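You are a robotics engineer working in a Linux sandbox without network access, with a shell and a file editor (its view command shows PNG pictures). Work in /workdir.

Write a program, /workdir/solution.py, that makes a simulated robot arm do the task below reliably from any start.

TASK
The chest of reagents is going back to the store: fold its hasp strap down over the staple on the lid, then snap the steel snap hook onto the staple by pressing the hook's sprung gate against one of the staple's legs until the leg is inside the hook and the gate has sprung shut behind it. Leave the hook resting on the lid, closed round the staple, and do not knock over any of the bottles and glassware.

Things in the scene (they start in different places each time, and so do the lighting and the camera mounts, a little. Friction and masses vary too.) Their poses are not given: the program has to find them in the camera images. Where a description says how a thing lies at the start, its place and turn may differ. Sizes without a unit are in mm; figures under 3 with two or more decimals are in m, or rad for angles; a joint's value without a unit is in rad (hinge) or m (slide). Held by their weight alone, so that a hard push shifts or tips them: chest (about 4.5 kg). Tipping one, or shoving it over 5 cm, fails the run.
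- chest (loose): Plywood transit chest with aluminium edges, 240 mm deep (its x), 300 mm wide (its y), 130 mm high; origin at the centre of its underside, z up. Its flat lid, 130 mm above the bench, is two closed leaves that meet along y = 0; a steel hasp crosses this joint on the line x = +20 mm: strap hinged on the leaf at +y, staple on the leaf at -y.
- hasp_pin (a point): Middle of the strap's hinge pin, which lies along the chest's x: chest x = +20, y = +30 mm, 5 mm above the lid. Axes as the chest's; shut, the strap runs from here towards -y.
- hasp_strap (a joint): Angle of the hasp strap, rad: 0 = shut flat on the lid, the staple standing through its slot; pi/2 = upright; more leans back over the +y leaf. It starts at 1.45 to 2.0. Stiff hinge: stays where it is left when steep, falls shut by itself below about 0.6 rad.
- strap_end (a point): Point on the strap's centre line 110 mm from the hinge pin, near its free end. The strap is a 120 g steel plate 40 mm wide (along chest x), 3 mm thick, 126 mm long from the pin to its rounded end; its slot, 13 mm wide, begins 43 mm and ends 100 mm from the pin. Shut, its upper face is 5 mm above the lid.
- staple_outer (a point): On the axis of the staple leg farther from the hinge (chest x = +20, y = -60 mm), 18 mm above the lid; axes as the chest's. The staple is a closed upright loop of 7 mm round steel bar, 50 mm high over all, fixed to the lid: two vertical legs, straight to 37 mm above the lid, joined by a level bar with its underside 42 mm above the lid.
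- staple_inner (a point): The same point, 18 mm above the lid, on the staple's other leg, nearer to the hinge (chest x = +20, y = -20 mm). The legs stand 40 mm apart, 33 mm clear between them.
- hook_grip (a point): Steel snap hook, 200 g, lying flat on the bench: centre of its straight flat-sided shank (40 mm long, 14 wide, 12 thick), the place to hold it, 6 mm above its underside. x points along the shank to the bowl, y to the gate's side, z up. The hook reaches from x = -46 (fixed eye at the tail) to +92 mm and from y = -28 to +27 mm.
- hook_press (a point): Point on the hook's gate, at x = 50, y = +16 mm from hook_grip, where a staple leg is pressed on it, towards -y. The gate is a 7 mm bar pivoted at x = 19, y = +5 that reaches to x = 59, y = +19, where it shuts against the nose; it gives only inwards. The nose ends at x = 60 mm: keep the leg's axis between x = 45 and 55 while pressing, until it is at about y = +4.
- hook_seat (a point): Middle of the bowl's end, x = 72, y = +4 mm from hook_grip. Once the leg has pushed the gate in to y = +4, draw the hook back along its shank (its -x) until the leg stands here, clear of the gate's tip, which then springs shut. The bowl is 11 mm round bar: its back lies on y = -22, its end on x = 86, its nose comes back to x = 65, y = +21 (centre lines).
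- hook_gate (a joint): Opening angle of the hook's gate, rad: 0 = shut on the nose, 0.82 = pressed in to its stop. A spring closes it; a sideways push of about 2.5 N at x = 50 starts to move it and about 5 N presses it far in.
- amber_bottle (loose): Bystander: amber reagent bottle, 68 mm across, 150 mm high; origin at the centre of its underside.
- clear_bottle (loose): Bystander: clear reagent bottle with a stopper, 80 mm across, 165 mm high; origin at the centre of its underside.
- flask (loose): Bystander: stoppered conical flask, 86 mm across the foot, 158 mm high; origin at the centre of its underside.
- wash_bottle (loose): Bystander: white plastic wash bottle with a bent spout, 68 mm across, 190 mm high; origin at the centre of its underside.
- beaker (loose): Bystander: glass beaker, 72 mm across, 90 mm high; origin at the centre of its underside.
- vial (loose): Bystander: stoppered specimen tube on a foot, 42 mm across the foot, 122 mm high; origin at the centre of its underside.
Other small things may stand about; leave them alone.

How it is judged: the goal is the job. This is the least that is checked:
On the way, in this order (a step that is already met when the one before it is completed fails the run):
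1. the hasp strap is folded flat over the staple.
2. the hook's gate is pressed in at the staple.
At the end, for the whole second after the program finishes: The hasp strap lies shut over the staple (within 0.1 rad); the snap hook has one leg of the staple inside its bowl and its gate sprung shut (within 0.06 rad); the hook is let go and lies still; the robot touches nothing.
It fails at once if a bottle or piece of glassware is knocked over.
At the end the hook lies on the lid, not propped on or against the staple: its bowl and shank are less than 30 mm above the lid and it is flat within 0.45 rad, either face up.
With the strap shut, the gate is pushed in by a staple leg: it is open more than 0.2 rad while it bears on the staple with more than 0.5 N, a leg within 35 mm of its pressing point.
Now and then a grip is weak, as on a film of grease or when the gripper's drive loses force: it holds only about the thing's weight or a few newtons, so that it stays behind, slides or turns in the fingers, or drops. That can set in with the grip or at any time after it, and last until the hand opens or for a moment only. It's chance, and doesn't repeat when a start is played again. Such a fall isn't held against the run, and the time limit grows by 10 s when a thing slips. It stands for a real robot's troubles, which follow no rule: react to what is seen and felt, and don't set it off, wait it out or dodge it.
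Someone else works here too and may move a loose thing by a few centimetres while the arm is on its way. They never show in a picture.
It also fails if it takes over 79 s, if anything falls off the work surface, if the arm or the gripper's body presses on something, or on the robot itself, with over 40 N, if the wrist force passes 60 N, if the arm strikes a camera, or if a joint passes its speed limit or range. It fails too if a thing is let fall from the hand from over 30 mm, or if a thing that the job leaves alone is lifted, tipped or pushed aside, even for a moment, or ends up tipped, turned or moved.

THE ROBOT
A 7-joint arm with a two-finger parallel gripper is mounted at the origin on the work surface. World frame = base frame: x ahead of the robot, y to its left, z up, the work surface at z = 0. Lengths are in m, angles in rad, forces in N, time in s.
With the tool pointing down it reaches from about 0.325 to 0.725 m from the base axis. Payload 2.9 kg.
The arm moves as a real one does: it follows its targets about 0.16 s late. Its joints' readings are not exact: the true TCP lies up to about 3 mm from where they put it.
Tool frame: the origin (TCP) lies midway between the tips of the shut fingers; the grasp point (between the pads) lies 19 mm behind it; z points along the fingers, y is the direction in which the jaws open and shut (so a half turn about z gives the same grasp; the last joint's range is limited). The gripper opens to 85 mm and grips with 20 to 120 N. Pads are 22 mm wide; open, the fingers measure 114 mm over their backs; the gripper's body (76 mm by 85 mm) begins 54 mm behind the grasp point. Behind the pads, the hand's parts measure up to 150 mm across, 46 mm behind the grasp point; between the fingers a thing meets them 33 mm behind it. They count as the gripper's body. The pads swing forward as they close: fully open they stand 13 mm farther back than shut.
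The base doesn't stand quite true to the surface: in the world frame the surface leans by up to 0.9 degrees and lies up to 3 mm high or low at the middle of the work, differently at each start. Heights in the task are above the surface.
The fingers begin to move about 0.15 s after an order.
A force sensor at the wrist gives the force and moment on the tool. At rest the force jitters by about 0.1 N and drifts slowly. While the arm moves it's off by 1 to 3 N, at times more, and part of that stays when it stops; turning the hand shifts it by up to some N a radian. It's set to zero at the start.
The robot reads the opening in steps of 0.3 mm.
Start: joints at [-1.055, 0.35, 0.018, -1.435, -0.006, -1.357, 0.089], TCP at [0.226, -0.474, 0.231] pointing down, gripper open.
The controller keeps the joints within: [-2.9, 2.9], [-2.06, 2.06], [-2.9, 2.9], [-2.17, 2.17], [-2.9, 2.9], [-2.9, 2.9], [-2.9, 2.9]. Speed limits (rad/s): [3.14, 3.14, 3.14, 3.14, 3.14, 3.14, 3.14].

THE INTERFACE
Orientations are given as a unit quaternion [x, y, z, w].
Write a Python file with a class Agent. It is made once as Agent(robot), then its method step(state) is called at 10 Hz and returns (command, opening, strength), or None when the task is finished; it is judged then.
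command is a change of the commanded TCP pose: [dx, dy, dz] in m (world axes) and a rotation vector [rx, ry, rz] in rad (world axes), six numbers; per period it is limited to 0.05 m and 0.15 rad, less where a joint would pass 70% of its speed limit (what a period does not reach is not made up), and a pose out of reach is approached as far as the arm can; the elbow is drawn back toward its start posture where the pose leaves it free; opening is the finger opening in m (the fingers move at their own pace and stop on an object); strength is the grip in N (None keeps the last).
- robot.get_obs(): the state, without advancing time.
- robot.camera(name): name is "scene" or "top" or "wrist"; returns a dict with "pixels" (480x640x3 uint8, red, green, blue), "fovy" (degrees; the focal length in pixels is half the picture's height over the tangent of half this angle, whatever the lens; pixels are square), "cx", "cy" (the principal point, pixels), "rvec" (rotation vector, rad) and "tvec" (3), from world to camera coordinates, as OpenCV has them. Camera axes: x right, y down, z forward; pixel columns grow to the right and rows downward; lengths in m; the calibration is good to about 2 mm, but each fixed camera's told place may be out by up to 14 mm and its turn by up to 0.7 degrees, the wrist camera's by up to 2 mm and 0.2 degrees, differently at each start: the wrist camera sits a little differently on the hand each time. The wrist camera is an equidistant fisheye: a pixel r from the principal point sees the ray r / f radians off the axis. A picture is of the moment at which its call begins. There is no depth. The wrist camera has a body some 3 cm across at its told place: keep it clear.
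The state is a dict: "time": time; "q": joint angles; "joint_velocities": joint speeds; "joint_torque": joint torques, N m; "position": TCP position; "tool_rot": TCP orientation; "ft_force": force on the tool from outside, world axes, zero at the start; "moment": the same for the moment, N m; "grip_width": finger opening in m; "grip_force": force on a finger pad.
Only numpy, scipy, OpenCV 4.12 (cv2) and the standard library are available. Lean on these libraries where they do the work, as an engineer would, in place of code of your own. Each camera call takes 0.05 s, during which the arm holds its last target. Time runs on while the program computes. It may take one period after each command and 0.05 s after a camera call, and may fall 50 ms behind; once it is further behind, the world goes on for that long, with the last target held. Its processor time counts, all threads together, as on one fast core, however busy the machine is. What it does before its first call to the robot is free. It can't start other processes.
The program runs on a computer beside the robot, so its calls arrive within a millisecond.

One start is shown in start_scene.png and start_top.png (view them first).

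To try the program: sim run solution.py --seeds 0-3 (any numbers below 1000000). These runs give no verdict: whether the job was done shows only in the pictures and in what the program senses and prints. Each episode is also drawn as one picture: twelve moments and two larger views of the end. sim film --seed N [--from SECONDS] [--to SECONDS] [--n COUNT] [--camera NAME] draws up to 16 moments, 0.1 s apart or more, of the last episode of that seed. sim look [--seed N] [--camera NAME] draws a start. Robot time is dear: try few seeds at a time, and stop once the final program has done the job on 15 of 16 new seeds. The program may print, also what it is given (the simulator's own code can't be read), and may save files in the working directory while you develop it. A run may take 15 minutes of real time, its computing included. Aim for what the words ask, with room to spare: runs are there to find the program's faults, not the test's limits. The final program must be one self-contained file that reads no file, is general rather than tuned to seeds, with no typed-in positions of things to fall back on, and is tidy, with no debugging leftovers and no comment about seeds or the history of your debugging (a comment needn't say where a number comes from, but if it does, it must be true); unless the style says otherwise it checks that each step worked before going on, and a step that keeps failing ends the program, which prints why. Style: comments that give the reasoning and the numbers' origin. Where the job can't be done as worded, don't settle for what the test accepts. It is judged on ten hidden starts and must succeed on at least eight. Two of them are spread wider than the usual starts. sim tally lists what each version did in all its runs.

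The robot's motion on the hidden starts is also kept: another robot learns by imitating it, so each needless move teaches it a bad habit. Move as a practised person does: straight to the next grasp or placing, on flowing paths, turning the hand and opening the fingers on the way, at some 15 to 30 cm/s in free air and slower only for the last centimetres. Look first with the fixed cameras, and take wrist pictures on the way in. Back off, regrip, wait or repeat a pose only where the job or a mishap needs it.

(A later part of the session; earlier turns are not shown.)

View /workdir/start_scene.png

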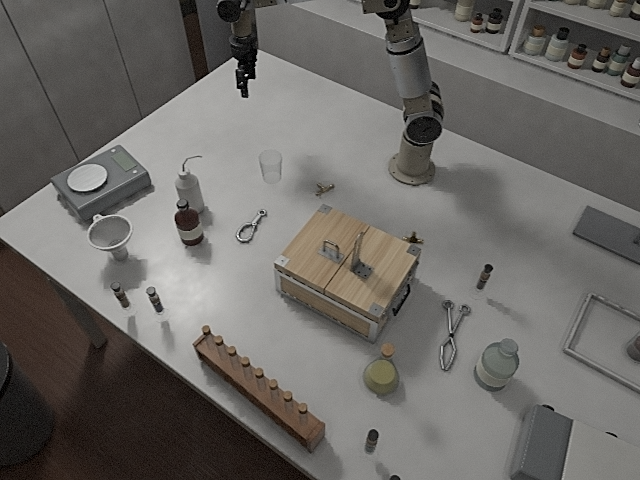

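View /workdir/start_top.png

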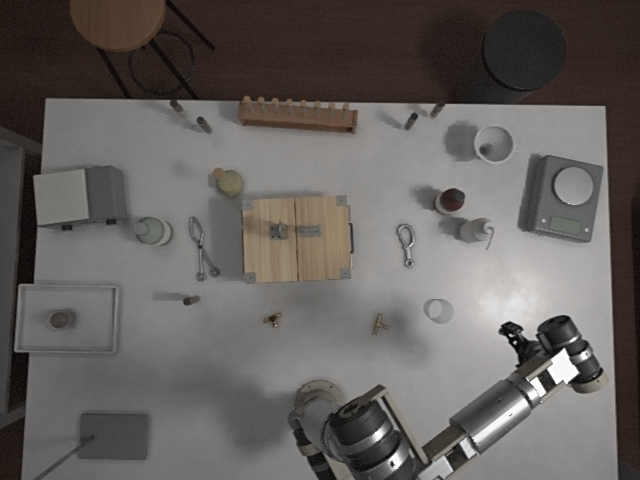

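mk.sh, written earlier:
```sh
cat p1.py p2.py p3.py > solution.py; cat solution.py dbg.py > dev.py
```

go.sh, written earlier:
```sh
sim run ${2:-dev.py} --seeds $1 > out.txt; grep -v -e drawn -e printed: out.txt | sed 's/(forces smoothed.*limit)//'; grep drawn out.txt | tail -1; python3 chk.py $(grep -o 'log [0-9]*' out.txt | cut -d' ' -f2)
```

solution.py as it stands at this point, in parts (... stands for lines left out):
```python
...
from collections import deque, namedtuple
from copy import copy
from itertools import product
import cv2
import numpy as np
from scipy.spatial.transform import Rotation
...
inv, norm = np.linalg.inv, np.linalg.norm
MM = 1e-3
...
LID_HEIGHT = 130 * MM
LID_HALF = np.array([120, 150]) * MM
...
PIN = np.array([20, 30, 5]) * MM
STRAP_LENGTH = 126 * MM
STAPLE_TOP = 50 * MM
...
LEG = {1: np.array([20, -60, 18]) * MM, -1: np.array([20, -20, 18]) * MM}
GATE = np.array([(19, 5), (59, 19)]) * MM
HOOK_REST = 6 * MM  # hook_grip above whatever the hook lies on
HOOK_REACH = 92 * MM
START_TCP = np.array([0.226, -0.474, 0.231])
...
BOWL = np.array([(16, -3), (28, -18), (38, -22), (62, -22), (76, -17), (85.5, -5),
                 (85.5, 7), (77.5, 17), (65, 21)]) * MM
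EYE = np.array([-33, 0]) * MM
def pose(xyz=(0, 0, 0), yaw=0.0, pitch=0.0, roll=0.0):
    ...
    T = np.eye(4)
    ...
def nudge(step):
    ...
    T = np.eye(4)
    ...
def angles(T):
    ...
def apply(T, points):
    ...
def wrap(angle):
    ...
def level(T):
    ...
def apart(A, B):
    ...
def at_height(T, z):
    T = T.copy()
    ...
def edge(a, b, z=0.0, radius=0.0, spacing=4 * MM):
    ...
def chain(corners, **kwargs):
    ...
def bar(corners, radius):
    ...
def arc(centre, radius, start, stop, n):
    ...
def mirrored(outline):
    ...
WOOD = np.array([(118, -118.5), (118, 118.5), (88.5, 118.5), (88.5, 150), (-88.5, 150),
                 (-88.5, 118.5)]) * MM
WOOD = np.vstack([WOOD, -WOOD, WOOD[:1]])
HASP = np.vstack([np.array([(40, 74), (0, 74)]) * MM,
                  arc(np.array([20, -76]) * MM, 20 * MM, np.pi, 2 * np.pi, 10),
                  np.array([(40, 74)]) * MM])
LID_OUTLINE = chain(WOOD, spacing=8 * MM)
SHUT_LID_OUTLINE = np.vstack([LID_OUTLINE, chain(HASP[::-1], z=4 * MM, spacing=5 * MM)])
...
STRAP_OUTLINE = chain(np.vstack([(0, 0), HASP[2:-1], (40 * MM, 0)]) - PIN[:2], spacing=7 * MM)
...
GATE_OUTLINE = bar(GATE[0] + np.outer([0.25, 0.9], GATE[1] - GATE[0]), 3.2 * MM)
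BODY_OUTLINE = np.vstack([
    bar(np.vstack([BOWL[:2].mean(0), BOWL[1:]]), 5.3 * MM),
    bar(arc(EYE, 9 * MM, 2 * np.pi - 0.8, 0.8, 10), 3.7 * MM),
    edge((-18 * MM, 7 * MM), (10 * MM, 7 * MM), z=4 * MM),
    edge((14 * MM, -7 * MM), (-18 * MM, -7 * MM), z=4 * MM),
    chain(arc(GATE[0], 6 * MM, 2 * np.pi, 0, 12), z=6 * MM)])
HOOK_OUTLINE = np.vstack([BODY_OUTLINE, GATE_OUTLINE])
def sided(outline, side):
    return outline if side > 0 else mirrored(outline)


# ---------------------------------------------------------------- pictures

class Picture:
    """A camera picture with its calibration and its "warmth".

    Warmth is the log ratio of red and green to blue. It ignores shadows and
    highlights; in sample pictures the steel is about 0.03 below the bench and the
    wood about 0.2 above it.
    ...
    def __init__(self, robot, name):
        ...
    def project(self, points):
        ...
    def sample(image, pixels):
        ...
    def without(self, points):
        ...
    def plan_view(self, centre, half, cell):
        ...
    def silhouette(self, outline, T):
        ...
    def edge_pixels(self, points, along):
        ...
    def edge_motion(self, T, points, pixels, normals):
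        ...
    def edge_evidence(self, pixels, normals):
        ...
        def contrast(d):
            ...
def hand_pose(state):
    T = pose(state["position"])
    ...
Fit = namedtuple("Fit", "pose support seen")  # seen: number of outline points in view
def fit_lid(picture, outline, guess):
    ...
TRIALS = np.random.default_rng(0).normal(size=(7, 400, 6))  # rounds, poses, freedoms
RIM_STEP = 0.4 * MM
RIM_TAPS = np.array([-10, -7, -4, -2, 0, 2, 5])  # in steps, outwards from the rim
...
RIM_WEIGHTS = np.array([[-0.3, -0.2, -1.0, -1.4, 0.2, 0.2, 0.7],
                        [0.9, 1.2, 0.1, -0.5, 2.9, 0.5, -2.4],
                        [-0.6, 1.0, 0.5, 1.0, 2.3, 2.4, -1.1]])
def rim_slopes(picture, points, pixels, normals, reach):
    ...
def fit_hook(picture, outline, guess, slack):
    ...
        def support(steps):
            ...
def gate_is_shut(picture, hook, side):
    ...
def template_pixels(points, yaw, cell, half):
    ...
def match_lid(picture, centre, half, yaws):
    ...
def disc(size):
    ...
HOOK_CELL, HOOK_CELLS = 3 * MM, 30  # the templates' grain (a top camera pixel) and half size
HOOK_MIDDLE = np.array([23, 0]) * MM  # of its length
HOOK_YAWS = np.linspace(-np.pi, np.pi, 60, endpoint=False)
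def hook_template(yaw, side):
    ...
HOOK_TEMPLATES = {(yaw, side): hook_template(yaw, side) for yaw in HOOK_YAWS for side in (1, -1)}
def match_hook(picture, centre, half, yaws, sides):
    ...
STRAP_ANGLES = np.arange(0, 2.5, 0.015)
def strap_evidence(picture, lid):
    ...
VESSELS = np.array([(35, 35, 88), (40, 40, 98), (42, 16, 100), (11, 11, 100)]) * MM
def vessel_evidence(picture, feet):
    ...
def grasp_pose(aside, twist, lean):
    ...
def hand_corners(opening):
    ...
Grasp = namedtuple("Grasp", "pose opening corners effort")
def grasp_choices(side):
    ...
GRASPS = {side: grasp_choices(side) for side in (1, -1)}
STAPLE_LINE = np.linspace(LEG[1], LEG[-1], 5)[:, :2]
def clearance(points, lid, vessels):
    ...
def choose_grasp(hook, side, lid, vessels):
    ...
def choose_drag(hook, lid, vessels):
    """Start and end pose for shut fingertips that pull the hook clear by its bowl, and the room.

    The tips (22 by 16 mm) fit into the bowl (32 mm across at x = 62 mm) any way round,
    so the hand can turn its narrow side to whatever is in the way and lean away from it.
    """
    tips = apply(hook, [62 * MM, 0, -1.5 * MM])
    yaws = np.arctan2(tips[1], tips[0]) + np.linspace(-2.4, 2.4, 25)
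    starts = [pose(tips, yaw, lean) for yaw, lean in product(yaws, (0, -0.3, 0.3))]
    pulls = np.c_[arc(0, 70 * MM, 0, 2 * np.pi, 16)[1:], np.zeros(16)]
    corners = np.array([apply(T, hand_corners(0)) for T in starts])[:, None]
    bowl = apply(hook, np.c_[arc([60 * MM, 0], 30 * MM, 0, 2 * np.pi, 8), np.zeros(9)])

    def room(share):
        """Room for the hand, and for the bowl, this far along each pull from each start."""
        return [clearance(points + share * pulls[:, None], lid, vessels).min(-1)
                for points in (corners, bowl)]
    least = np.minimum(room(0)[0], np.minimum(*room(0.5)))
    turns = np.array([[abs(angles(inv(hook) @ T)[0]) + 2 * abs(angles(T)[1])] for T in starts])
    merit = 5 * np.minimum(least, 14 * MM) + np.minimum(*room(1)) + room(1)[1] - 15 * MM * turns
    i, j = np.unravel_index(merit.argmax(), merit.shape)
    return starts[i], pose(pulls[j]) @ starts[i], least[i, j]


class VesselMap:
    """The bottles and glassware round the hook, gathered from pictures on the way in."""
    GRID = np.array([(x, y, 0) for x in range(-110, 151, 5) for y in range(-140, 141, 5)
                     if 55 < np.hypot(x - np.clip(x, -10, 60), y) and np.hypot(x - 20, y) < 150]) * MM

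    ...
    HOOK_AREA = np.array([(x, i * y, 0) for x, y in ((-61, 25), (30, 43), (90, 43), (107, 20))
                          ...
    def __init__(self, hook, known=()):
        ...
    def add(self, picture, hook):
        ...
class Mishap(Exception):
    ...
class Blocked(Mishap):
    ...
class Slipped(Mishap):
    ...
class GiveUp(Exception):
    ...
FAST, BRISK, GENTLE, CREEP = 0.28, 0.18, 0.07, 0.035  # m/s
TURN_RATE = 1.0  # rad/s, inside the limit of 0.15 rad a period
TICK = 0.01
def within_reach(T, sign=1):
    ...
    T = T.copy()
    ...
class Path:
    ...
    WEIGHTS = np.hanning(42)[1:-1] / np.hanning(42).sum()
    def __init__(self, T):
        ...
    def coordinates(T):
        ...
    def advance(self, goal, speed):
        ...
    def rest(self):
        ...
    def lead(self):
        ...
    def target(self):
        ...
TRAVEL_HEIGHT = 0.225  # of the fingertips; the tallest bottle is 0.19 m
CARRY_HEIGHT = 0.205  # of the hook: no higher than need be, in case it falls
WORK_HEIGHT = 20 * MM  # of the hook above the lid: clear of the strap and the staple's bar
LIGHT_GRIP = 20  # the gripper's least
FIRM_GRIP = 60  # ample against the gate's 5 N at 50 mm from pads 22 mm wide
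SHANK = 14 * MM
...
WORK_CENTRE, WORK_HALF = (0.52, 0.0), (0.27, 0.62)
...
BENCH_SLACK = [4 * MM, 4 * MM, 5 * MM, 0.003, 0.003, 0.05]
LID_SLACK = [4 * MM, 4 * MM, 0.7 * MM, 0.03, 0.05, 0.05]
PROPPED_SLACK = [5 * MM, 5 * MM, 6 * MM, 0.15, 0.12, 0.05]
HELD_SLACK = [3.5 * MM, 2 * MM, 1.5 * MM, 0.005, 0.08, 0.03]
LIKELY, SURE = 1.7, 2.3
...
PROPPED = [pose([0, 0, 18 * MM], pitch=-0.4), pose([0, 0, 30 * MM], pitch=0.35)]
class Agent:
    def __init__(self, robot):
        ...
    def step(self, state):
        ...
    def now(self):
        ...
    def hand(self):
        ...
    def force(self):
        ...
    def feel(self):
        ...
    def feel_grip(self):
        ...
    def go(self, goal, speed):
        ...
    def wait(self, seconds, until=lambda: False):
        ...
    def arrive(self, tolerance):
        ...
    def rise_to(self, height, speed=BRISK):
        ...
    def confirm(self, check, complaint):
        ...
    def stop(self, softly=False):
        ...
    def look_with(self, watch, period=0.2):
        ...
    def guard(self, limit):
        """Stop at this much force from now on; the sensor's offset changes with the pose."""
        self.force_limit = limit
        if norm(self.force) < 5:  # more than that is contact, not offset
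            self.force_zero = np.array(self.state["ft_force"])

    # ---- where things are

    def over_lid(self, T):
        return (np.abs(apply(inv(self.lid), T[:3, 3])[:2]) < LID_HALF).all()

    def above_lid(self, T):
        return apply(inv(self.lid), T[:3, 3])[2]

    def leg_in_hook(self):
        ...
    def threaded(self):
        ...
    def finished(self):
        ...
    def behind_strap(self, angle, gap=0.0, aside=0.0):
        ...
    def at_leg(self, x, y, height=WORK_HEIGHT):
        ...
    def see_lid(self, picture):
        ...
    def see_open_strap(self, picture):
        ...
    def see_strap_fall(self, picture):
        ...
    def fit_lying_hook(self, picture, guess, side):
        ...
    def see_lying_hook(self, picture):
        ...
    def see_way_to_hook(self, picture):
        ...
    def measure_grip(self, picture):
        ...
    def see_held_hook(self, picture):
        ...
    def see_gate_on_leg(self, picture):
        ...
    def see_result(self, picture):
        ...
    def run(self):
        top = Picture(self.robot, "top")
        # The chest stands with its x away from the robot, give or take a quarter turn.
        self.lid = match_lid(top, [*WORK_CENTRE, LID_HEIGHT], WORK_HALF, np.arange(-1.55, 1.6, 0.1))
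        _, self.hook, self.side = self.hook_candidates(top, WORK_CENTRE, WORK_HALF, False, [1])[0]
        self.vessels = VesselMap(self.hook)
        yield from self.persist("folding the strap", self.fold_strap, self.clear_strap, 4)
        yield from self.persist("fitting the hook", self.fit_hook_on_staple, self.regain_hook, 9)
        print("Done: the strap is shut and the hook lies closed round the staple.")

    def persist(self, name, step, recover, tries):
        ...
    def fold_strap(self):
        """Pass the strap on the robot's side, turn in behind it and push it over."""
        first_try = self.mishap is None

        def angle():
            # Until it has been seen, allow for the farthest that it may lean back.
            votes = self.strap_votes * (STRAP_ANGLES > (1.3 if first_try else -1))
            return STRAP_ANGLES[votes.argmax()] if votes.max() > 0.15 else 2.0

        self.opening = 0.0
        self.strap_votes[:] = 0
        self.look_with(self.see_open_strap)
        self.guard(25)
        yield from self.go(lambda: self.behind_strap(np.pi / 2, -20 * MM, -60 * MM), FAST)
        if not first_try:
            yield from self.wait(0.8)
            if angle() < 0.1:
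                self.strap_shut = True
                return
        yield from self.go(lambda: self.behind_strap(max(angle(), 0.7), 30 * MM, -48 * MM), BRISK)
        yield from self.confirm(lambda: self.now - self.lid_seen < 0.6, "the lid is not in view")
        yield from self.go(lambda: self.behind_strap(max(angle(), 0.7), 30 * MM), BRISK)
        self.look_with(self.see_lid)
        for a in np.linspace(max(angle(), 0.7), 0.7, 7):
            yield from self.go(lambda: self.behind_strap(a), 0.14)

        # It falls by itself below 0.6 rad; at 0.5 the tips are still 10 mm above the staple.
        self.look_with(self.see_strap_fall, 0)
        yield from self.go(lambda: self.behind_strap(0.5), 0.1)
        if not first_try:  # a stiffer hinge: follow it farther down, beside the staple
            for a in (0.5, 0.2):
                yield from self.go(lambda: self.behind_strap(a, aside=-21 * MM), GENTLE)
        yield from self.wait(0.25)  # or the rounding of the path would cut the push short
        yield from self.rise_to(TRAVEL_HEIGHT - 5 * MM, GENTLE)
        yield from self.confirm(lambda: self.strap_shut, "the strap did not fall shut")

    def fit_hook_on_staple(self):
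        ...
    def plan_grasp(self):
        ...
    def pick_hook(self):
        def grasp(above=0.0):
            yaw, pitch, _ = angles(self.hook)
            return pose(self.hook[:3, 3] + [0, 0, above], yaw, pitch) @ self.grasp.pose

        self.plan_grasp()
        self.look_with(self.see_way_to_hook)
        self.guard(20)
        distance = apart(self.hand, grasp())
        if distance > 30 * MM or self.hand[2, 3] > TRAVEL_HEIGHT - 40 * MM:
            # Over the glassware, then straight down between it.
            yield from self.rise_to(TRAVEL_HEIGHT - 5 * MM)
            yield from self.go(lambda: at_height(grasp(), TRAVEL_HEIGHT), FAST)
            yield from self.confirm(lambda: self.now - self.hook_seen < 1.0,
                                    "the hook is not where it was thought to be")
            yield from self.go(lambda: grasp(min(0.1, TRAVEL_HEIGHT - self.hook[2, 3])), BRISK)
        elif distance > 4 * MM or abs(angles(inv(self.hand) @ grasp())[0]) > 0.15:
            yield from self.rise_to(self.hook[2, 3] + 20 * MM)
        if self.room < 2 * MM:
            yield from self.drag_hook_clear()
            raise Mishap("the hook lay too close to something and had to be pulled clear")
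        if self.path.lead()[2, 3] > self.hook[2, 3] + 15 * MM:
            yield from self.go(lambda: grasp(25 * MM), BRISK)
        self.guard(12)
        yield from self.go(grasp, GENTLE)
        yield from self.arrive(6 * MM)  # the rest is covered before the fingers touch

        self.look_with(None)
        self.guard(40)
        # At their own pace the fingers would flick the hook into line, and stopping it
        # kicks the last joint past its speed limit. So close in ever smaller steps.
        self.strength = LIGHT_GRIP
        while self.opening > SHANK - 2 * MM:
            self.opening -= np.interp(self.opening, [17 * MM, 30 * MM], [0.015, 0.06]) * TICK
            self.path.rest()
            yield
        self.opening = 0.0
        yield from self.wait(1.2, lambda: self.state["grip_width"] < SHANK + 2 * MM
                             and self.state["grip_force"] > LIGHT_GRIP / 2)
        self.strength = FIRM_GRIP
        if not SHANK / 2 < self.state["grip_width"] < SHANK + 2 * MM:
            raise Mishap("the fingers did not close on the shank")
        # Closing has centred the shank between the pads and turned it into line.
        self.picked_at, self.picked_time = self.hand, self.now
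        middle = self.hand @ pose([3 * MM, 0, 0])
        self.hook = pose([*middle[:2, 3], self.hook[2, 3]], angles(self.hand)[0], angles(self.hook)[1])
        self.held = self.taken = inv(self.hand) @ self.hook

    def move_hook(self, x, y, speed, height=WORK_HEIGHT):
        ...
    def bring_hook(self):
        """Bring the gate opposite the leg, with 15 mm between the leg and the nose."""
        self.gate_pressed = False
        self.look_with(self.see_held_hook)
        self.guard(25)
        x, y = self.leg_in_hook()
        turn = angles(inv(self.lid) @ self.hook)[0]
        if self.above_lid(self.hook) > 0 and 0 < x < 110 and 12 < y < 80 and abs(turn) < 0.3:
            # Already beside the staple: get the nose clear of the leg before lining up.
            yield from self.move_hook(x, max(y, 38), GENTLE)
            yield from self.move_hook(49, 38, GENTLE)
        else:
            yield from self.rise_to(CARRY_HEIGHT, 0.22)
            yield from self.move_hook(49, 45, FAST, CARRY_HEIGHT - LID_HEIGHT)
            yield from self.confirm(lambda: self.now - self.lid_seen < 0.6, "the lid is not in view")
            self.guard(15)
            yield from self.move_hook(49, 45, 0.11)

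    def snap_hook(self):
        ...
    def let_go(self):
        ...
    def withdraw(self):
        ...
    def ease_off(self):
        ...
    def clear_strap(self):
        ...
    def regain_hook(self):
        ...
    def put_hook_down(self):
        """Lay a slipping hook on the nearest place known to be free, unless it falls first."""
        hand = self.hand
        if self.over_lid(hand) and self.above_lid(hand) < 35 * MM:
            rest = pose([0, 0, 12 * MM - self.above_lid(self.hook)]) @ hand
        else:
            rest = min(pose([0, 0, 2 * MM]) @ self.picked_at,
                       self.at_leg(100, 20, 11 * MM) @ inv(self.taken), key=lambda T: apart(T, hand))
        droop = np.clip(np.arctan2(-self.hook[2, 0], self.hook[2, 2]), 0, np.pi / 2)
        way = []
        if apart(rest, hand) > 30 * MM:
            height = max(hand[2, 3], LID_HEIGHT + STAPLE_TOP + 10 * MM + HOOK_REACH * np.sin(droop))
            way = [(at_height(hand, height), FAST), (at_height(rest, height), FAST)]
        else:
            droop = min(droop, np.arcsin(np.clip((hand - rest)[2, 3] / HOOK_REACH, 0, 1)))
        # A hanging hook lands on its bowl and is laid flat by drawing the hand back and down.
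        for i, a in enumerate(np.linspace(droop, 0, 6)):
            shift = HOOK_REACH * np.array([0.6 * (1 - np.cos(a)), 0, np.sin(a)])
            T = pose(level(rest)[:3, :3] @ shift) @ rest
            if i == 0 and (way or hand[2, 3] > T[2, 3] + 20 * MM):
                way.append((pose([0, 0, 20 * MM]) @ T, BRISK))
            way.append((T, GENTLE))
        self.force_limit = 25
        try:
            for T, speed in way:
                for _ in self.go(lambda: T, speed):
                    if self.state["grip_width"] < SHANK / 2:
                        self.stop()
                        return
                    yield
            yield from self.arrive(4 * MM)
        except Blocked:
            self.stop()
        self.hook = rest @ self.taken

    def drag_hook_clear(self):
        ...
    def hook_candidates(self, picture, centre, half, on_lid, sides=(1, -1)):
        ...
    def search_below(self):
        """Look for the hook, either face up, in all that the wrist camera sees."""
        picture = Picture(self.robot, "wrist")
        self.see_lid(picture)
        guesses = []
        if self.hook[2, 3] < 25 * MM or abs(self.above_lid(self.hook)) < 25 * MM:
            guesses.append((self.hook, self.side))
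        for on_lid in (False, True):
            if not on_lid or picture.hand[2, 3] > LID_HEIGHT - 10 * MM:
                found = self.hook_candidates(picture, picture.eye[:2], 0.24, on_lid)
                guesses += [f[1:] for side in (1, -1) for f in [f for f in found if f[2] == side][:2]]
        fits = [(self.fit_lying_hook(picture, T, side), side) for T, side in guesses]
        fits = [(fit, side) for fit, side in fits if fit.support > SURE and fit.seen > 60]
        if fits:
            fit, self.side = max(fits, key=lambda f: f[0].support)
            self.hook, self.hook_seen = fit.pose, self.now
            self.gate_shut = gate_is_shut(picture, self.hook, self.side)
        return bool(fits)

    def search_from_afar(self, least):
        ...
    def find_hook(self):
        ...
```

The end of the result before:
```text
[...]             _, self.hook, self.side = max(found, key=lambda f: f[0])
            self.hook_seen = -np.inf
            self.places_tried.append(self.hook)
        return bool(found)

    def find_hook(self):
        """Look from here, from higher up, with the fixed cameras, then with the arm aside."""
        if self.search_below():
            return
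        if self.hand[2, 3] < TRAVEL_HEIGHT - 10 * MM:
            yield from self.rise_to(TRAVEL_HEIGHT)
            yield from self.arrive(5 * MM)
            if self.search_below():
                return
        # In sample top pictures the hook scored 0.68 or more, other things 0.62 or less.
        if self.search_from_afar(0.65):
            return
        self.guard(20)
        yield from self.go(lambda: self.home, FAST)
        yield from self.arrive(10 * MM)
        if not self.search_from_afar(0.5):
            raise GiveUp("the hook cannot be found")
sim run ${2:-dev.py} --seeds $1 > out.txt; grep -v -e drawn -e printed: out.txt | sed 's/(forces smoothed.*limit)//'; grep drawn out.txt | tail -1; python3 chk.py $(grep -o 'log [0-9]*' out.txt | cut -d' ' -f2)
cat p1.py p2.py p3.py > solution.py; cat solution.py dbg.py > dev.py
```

```bash
cd /workdir && sed -n 336,385p p1.py && python3 - <<'E'
def rep(f,a,b):
    s=open(f).read(); assert s.count(a)==1,(f,a); open(f,'w').write(s.replace(a,b))
rep('p2.py','''    GRID = np.array([(x, y, 0) for x in range(-110, 151, 5) for y in range(-140, 141, 5)
                     if 55 < np.hypot(x - np.clip(x, -10, 60), y) and np.hypot(x - 20, y) < 150]) * MM
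''','''    # Where a vessel's foot could stand, in the hook's frame, and be in the hand's way.
    GRID = np.array([(x, y, 0) for x in range(-110, 151, 5) for y in range(-140, 141, 5)
                     if np.hypot(x - np.clip(x, -10, 60), y) > 55
                     and np.hypot(x - 20, y) < 150]) * MM
''')
rep('p3.py','''        middle = self.hand @ pose([3 * MM, 0, 0])
        self.hook = pose([*middle[:2, 3], self.hook[2, 3]], angles(self.hand)[0], angles(self.hook)[1])
''','''        x, y, _ = apply(self.hand, [3 * MM, 0, 0])
        self.hook = pose([x, y, self.hook[2, 3]], angles(self.hand)[0], angles(self.hook)[1])
''')
rep('p3.py','''            yield from self.confirm(lambda: self.now - self.lid_seen < 0.6, "the lid is not in view")
            self.guard''','''            yield from self.confirm(self.lid_in_view, "the lid is not in view")
            self.guard''')
rep('p3.py','''self.confirm(lambda: self.now - self.lid_seen < 0.6, "the lid is not in view")''','''self.confirm(self.lid_in_view, "the lid is not in view")''')
rep('p3.py','''    def over_lid(self, T):''','''    def lid_in_view(self):
        return self.now - self.lid_seen < 0.6

    def over_lid(self, T):''')
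rep('p3.py','''            rest = min(pose([0, 0, 2 * MM]) @ self.picked_at,
                       self.at_leg(100, 20, 11 * MM) @ inv(self.taken), key=lambda T: apart(T, hand))
''','''            on_bench = pose([0, 0, 2 * MM]) @ self.picked_at
            on_lid = self.at_leg(100, 20, 11 * MM) @ inv(self.taken)
            rest = min(on_bench, on_lid, key=lambda T: apart(T, hand))
''')
rep('p3.py','''                guesses += [f[1:] for side in (1, -1) for f in [f for f in found if f[2] == side][:2]]
''','''                for side in (1, -1):
                    guesses += [(T, side) for _, T, face in found if face == side][:2]
''')
rep('p3.py','''        _, self.hook, self.side = self.hook_candidates(top, WORK_CENTRE, WORK_HALF, False, [1])[0]
''','''        found = self.hook_candidates(top, WORK_CENTRE, WORK_HALF, on_lid=False, sides=[1])
        if not found:
            raise GiveUp("the top camera shows no hook on the bench")
        _, self.hook, self.side = found[0]
''')
rep('p1.py','''    highlights; in sample pictures the steel is about 0.03 below the bench and the
    wood about 0.2 above it.''','''    highlights; in sample pictures the wood is about 0.2 above the bench and the
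    steel often, though not always, a little below it.''')
E
sh mk.sh; awk 'length>100{print FILENAME": "FNR}' solution.py; python3 -m pyflakes solution.py 2>&1|head; python3 - <<'E'
import ast,re,collections
s=open('/workdir/solution.py').read()
t=ast.parse(s)
names=[n.name for n in ast.walk(t) if isinstance(n,(ast.FunctionDef,ast.ClassDef))]+[x.id for n in t.body if isinstance(n,ast.Assign) for x in ast.walk(n.targets[0]) if isinstance(x,ast.Name)]
print([n for n in names if len(re.findall(r'\b'+n+r'\b',s))<2])
st=collections.Counter((n.attr,type(n.ctx).__name__) for n in ast.walk(t) if isinstance(n,ast.Attribute))
print([a for a,c in st if c=='Store' and (a,'Load') not in st])
E
grep -n -i -e seed -e debug solution.py
```

```bash
cd /workdir && sim run solution.py --seeds 100-103
```

```text
        points, pixels, normals = picture.silhouette(outline, T)
        seen = picture.sample(picture.visible, pixels) > 0.99
        if seen.sum() < 8:
            return Fit(guess, 0.0, 0)
        points, pixels, normals = points[seen], pixels[seen], normals[seen]
        slopes, scale = rim_slopes(picture, points, pixels, normals, reach)
        taps = slopes[:, :, np.arange(2 * reach + 1)[:, None] + 10 + RIM_TAPS]
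        scores = np.einsum("cpot,ct->po", taps, RIM_WEIGHTS)
        scores -= scores.mean(1, keepdims=True)
        scores[:, [0, -1]] = 0  # stands for everything out of reach
        J = picture.edge_motion(T, points, pixels, normals) / (scale[:, None] * RIM_STEP)

        def support(steps):
            columns = np.clip(np.rint(steps @ J.T) + reach, 0, 2 * reach).astype(int)
            return scores[np.arange(len(J)), columns].mean(-1)
        # The score has many side peaks: close in on the best of a shrinking cloud of trials.
        step, shape = np.zeros(6), np.diag(spread)
        for trials in TRIALS:
            steps = step + trials @ shape
            cost = 0.02 * (((steps + moved) / slack) ** 2).sum(1) - support(steps)
            best = steps[np.argsort(cost)[:30]]
            step, shape = best.mean(0), 1.1 * np.linalg.cholesky(np.cov(best.T)).T
        T, moved = T @ nudge(step), moved + step
    return Fit(T, support(step), len(J))


def gate_is_shut(picture, hook, side):
    # In sample pictures a shut gate scored 1.8 or more, one pressed well in 1.1 or less.
    return fit_hook(picture, sided(GATE_OUTLINE, side), hook, [0.5 * MM] * 6).support > 1.35


def template_pixels(points, yaw, cell, half):
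    """Plan-view points as OpenCV's drawing calls want them, with 4 fraction bits."""
    c, s = np.cos(yaw), np.sin(yaw)
    return np.int32(np.round((np.asarray(points) @ [[s, c], [c, -s]] / cell + half) * 16))


def match_lid(picture, centre, half, yaws):
    """Rough lid pose: where its plan best covers the wood seen at lid height."""
    cell, n = 6 * MM, 36
    places, pixels = picture.plan_view(centre, np.add(half, n * cell), cell)
    warmth = picture.sample(picture.warmth, pixels)
    visible = picture.sample(picture.visible, pixels) > 0.99
    if not visible.any():
        return pose(centre)
    bench = np.percentile(warmth[visible], 15)
    wood = np.float32(np.clip((warmth - bench - 0.09) / 0.05, -1, 1) * visible)
    plates = np.array([(2, 70), (2, -72), (38, -72), (38, 70)]) * MM  # of hinge and staple
    best = []
    for yaw in yaws:
['Agent']
[]
```

```text
seed 100: ran (25.39 s, 0.24 s of it while the program computed)
  peaks (forces smoothed over 0.04 s; joint_speed as a share of its limit): {'wrist_N': 4.75, 'joint_speed': 0.51}
  printed:
    14.1 s, fitting the hook: the hook lay too close to something and had to be pulled clear.
    Done: the strap is shut and the hook lies closed round the staple.
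seed 101: ran (15.95 s, 0.05 s of it while the program computed)
  peaks (forces smoothed over 0.04 s; joint_speed as a share of its limit): {'wrist_N': 4.66, 'joint_speed': 0.32}
  printed:
    Done: the strap is shut and the hook lies closed round the staple.
seed 102: ran (23.91 s, 0.06 s of it while the program computed)
  peaks (forces smoothed over 0.04 s; joint_speed as a share of its limit): {'wrist_N': 10.43, 'joint_speed': 0.36}; upsets: ['chest was moved 26 mm at 2.3 s']
  printed:
    5.5 s, folding the strap: the strap did not fall shut.
    Done: the strap is shut and the hook lies closed round the staple.
seed 103: ran (16.06 s, 0.06 s of it while the program computed)
  peaks (forces smoothed over 0.04 s; joint_speed as a share of its limit): {'wrist_N': 7.31, 'joint_speed': 0.31}; upsets: ['chest was moved 18 mm at 2.6 s']
  printed:
    Done: the strap is shut and the hook lies closed round the staple.
seed 100 drawn, picture: /workdir/pics/film_56_100.png
seed 101 drawn, picture: /workdir/pics/film_56_101.png
seed 102 drawn, picture: /workdir/pics/film_56_102.png
seed 103 drawn, picture: /workdir/pics/film_56_103.png
4 run
```

View /workdir/pics/film_56_100.png

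View /workdir/pics/film_56_102.png

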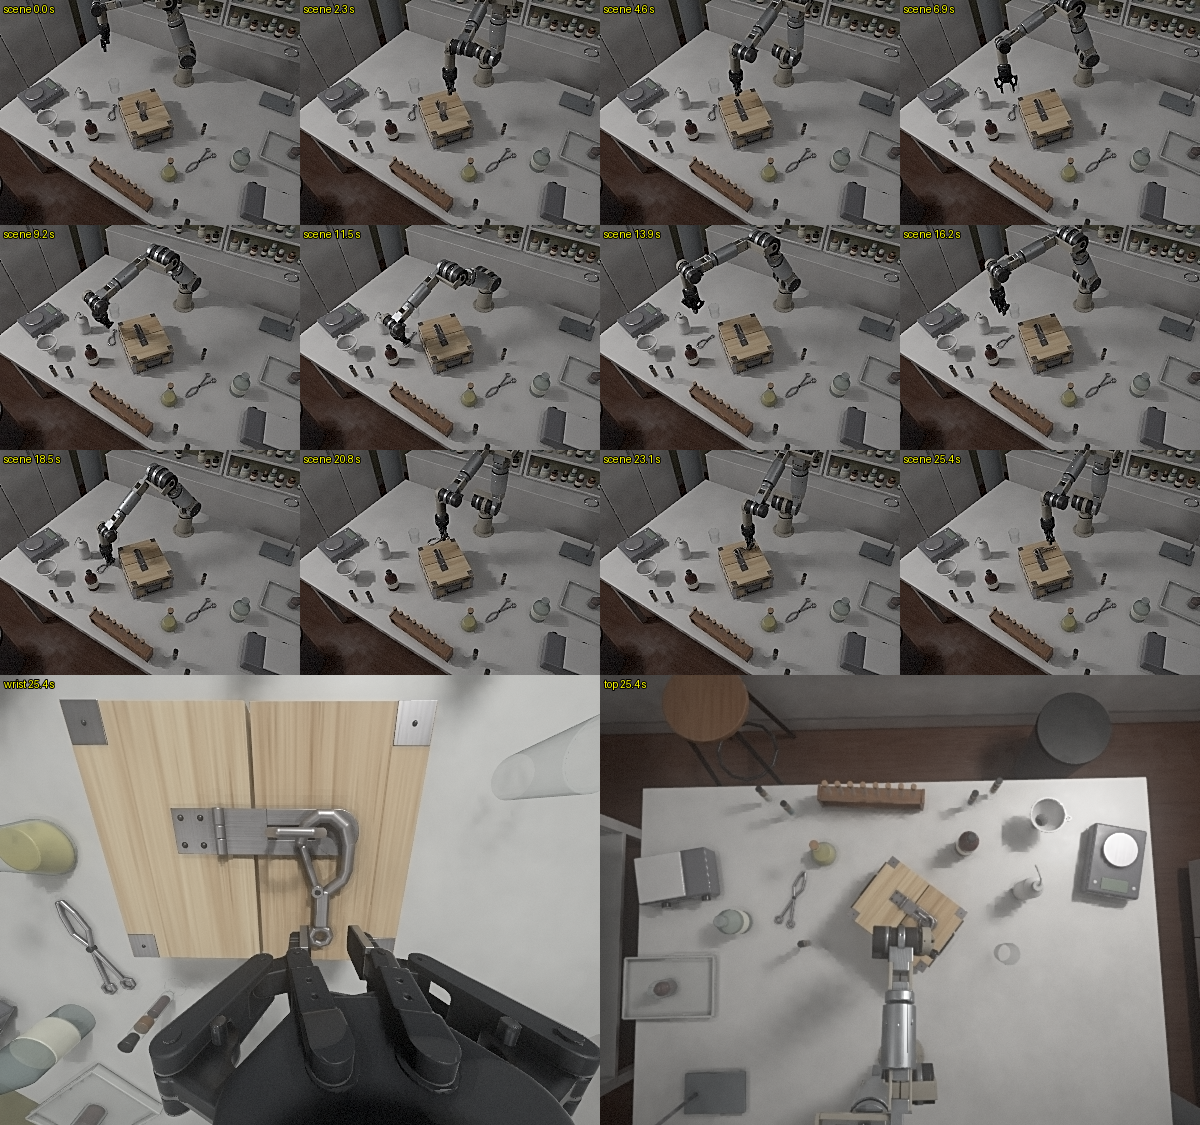

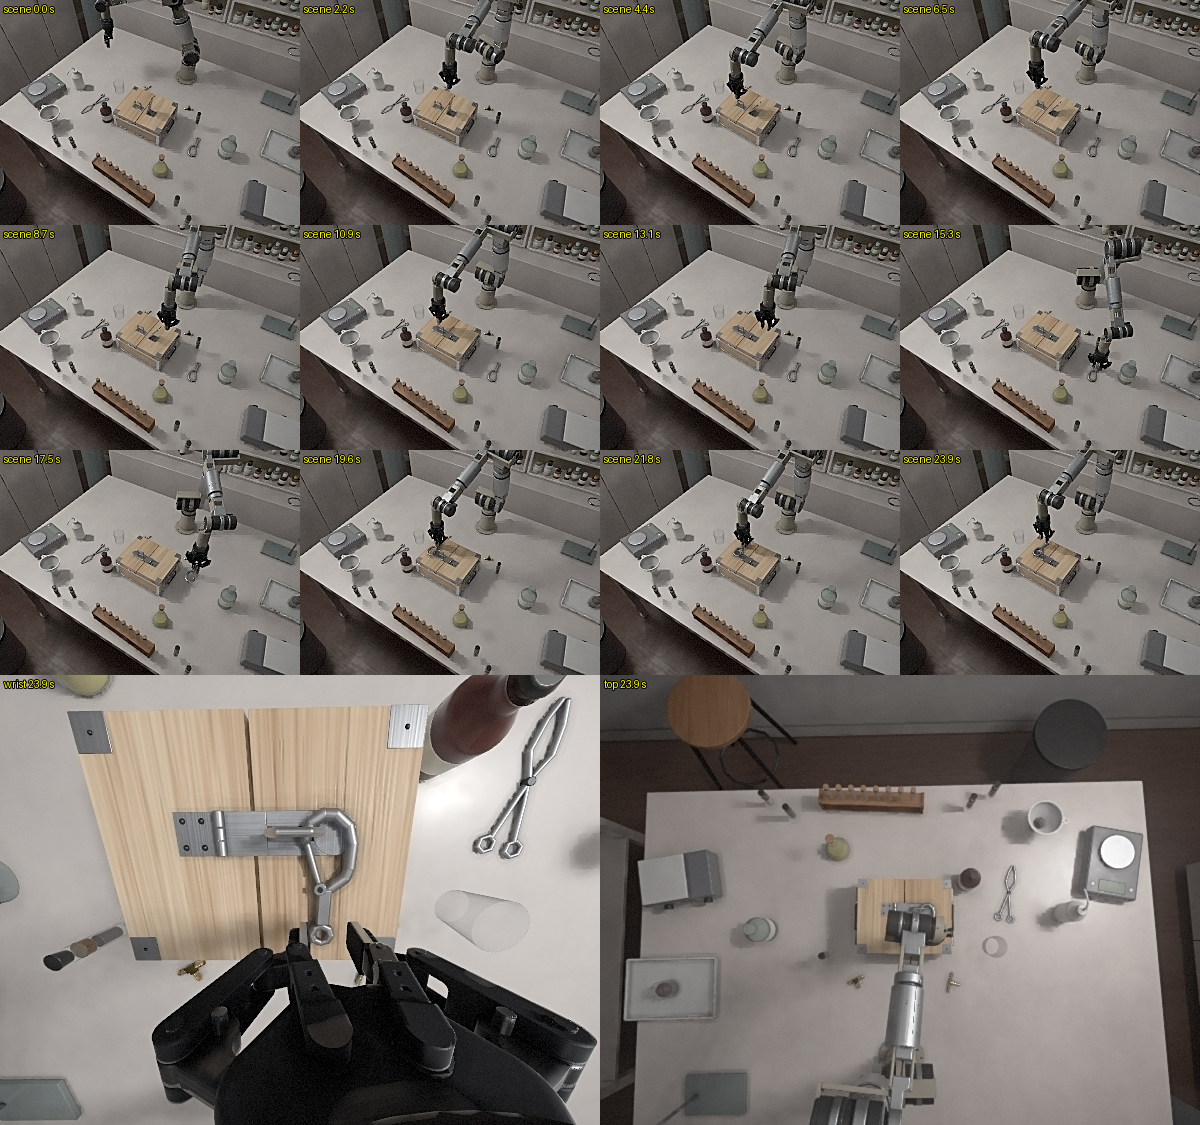

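```bash
cd /workdir && cat dbg.py show.py; sim film --seed 102 --from 1.6 --to 4.6 --n 16 --camera wrist; sh go.sh 100,102
```

```text


import pickle as _pk, time as _t
_A=Agent;_EV=[]
def _w(F):
    def g(p,o,*a):
        f=F(p,o,*a);_EV.append((len(o),round(float(f.support),2),f.seen));return f
    return g
fit_lid=_w(fit_lid);fit_hook=_w(fit_hook)
class _R:
    def __init__(s,r): s.r=r;s.pics=[]
    def get_obs(s): s.st=s.r.get_obs();return s.st
    def camera(s,n): c=s.r.camera(n);s.pics.append((n,c,s.st));return c
class Agent(_A):
    def __init__(s,r): s.log=[];super().__init__(_R(r))
    def where(s):
        g=s.job;n=[]
        while g is not None and g.gi_frame is not None: n.append(g.__name__);g=g.gi_yieldfrom
        return '.'.join(n[1:])
    def tamper(s,c): return c
    def step(s,st):
        t=_t.process_time()
        try: c=super().step(st)
        except Exception:
            import traceback;print(traceback.format_exc());c=None
        if c is not None: c=s.tamper(c)
        s.log.append(dict(st=st,cmd=s.command.copy(),lid=s.lid,hook=s.hook,held=s.held,side=s.side,w=s.where(),ev=_EV[:],cpu=_t.process_time()-t,strap=(STRAP_ANGLES[s.strap_votes.argmax()],s.strap_votes.max()),bottles=s.vessels.found));_EV.clear()
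        if c is None:
            k=abs(int(s.robot.pics[0][1]['tvec'][0]*1e6));print('log',k,'cpu max %.2f'%max(l['cpu'] for l in s.log[1:]),'grasp',s.grasp and (np.r_[s.grasp.pose[1,3]*1e3,angles(s.grasp.pose)[:2],s.room*1e3].round(2).tolist()),'side',s.side,'leg',s.leg_in_hook().round(),'z %.0f'%(s.above_lid(s.hook)*1e3));_pk.dump((s.log,[(n,dict(c,pixels=cv2.imencode('.jpg',c['pixels'],[1,97,cv2.IMWRITE_JPEG_SAMPLING_FACTOR,0x111111])[1]),q) for n,c,q in s.robot.pics]),open(f'd/r{k}.pkl','wb'))
        return c
import sys
from t1 import *
L,P=pickle.load(open(f'd/r{sys.argv[1]}.pkl','rb'));a,b=map(float,sys.argv[2:4]);every=len(sys.argv)>4
for l in L:
    st=l['st']
    if a<=st['time']<=b and (every or l['ev']):
        print('%.2f'%st['time'],l['w'][-22:],st['position']*1e3,'F',st['ft_force'],'w%.1f g%.0f'%(st['grip_width']*1e3,st['grip_force']),*(['L',sh(l['lid']),*(['S%.2f %.2f'%l['strap']] if 'fold' in l['w'] else ['H',sh(l['hook'] if l['held'] is None else l['held'])]),[e[1:] for e in l['ev']][:4]] if l['ev'] else []))
P=[x for x in P if a<=x[2]['time']<=b];P=[P[i] for i in sorted(set(np.linspace(0,len(P)-1,20).round().astype(int)))];out=[]
for x in P:
    p=mk(*x);l=min(L,key=lambda l:abs(l['st']['time']-x[2]['time']));I=x[1]['pixels'][:,:,::-1].copy()
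    for o,T in((SHUT_LID_OUTLINE,l['lid']),(sided(HOOK_OUTLINE,l['side']),l['hook'] if l['held'] is None else p.hand@l['held'])):
        for u in p.silhouette(o,T)[1]: cv2.circle(I,np.int32(u.round()),1,(0,0,255),-1)
    out.append(cv2.putText(I,'%.2f %s'%(x[2]['time'],l['w'][-28:]),(5,470),0,.8,(0,255,255),2))
out+=[out[0]*0]*(-len(out)%5)
cv2.imwrite('m.png',cv2.resize(np.vstack([np.hstack(out[i:i+5]) for i in range(0,len(out),5)]),None,fx=.62,fy=.62,interpolation=cv2.INTER_AREA))
picture: /workdir/pics/part_2_102.png
seed 100: ran (25.93 s, 0.18 s of it while the program computed)
  peaks : {'wrist_N': 4.77, 'joint_speed': 0.5}
    14.3 s, fitting the hook: the hook lay too close to something and had to be pulled clear.
    Done: the strap is shut and the hook lies closed round the staple.
    log 16374 cpu max 0.29 grasp [0.0, 0.0, 0.0, 16.39] side 1 leg [75.  4.] z 7
seed 102: ran (23.81 s, 0.06 s of it while the program computed)
  peaks : {'wrist_N': 10.48, 'joint_speed': 0.37}; upsets: ['chest was moved 26 mm at 2.2 s']
    5.5 s, folding the strap: the strap did not fall shut.
    Done: the strap is shut and the hook lies closed round the staple.
    log 11024 cpu max 0.08 grasp [0.0, 0.0, 0.0, 83.72] side 1 leg [72.  5.] z 7
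2 run
seed 102 drawn, picture: /workdir/pics/film_58_102.png
16374 kind 0 at [-58.5 120.3] moved [ 7. 11.] kind 1 at [-65.5 120.9] moved [27.  1.] {'fold_': 3, 'pick_': 2, 'ease_': 2, 'regai': 1, 'bring': 5, 'snap_': 4, 'let_g': 1, 'withd': 1, '': 1}
11024 {'fold_': 9, 'ease_': 0, 'clear': 4, 'pick_': 4, 'bring': 4, 'snap_': 5, 'let_g': 2, 'withd': 2, '': 0}
```

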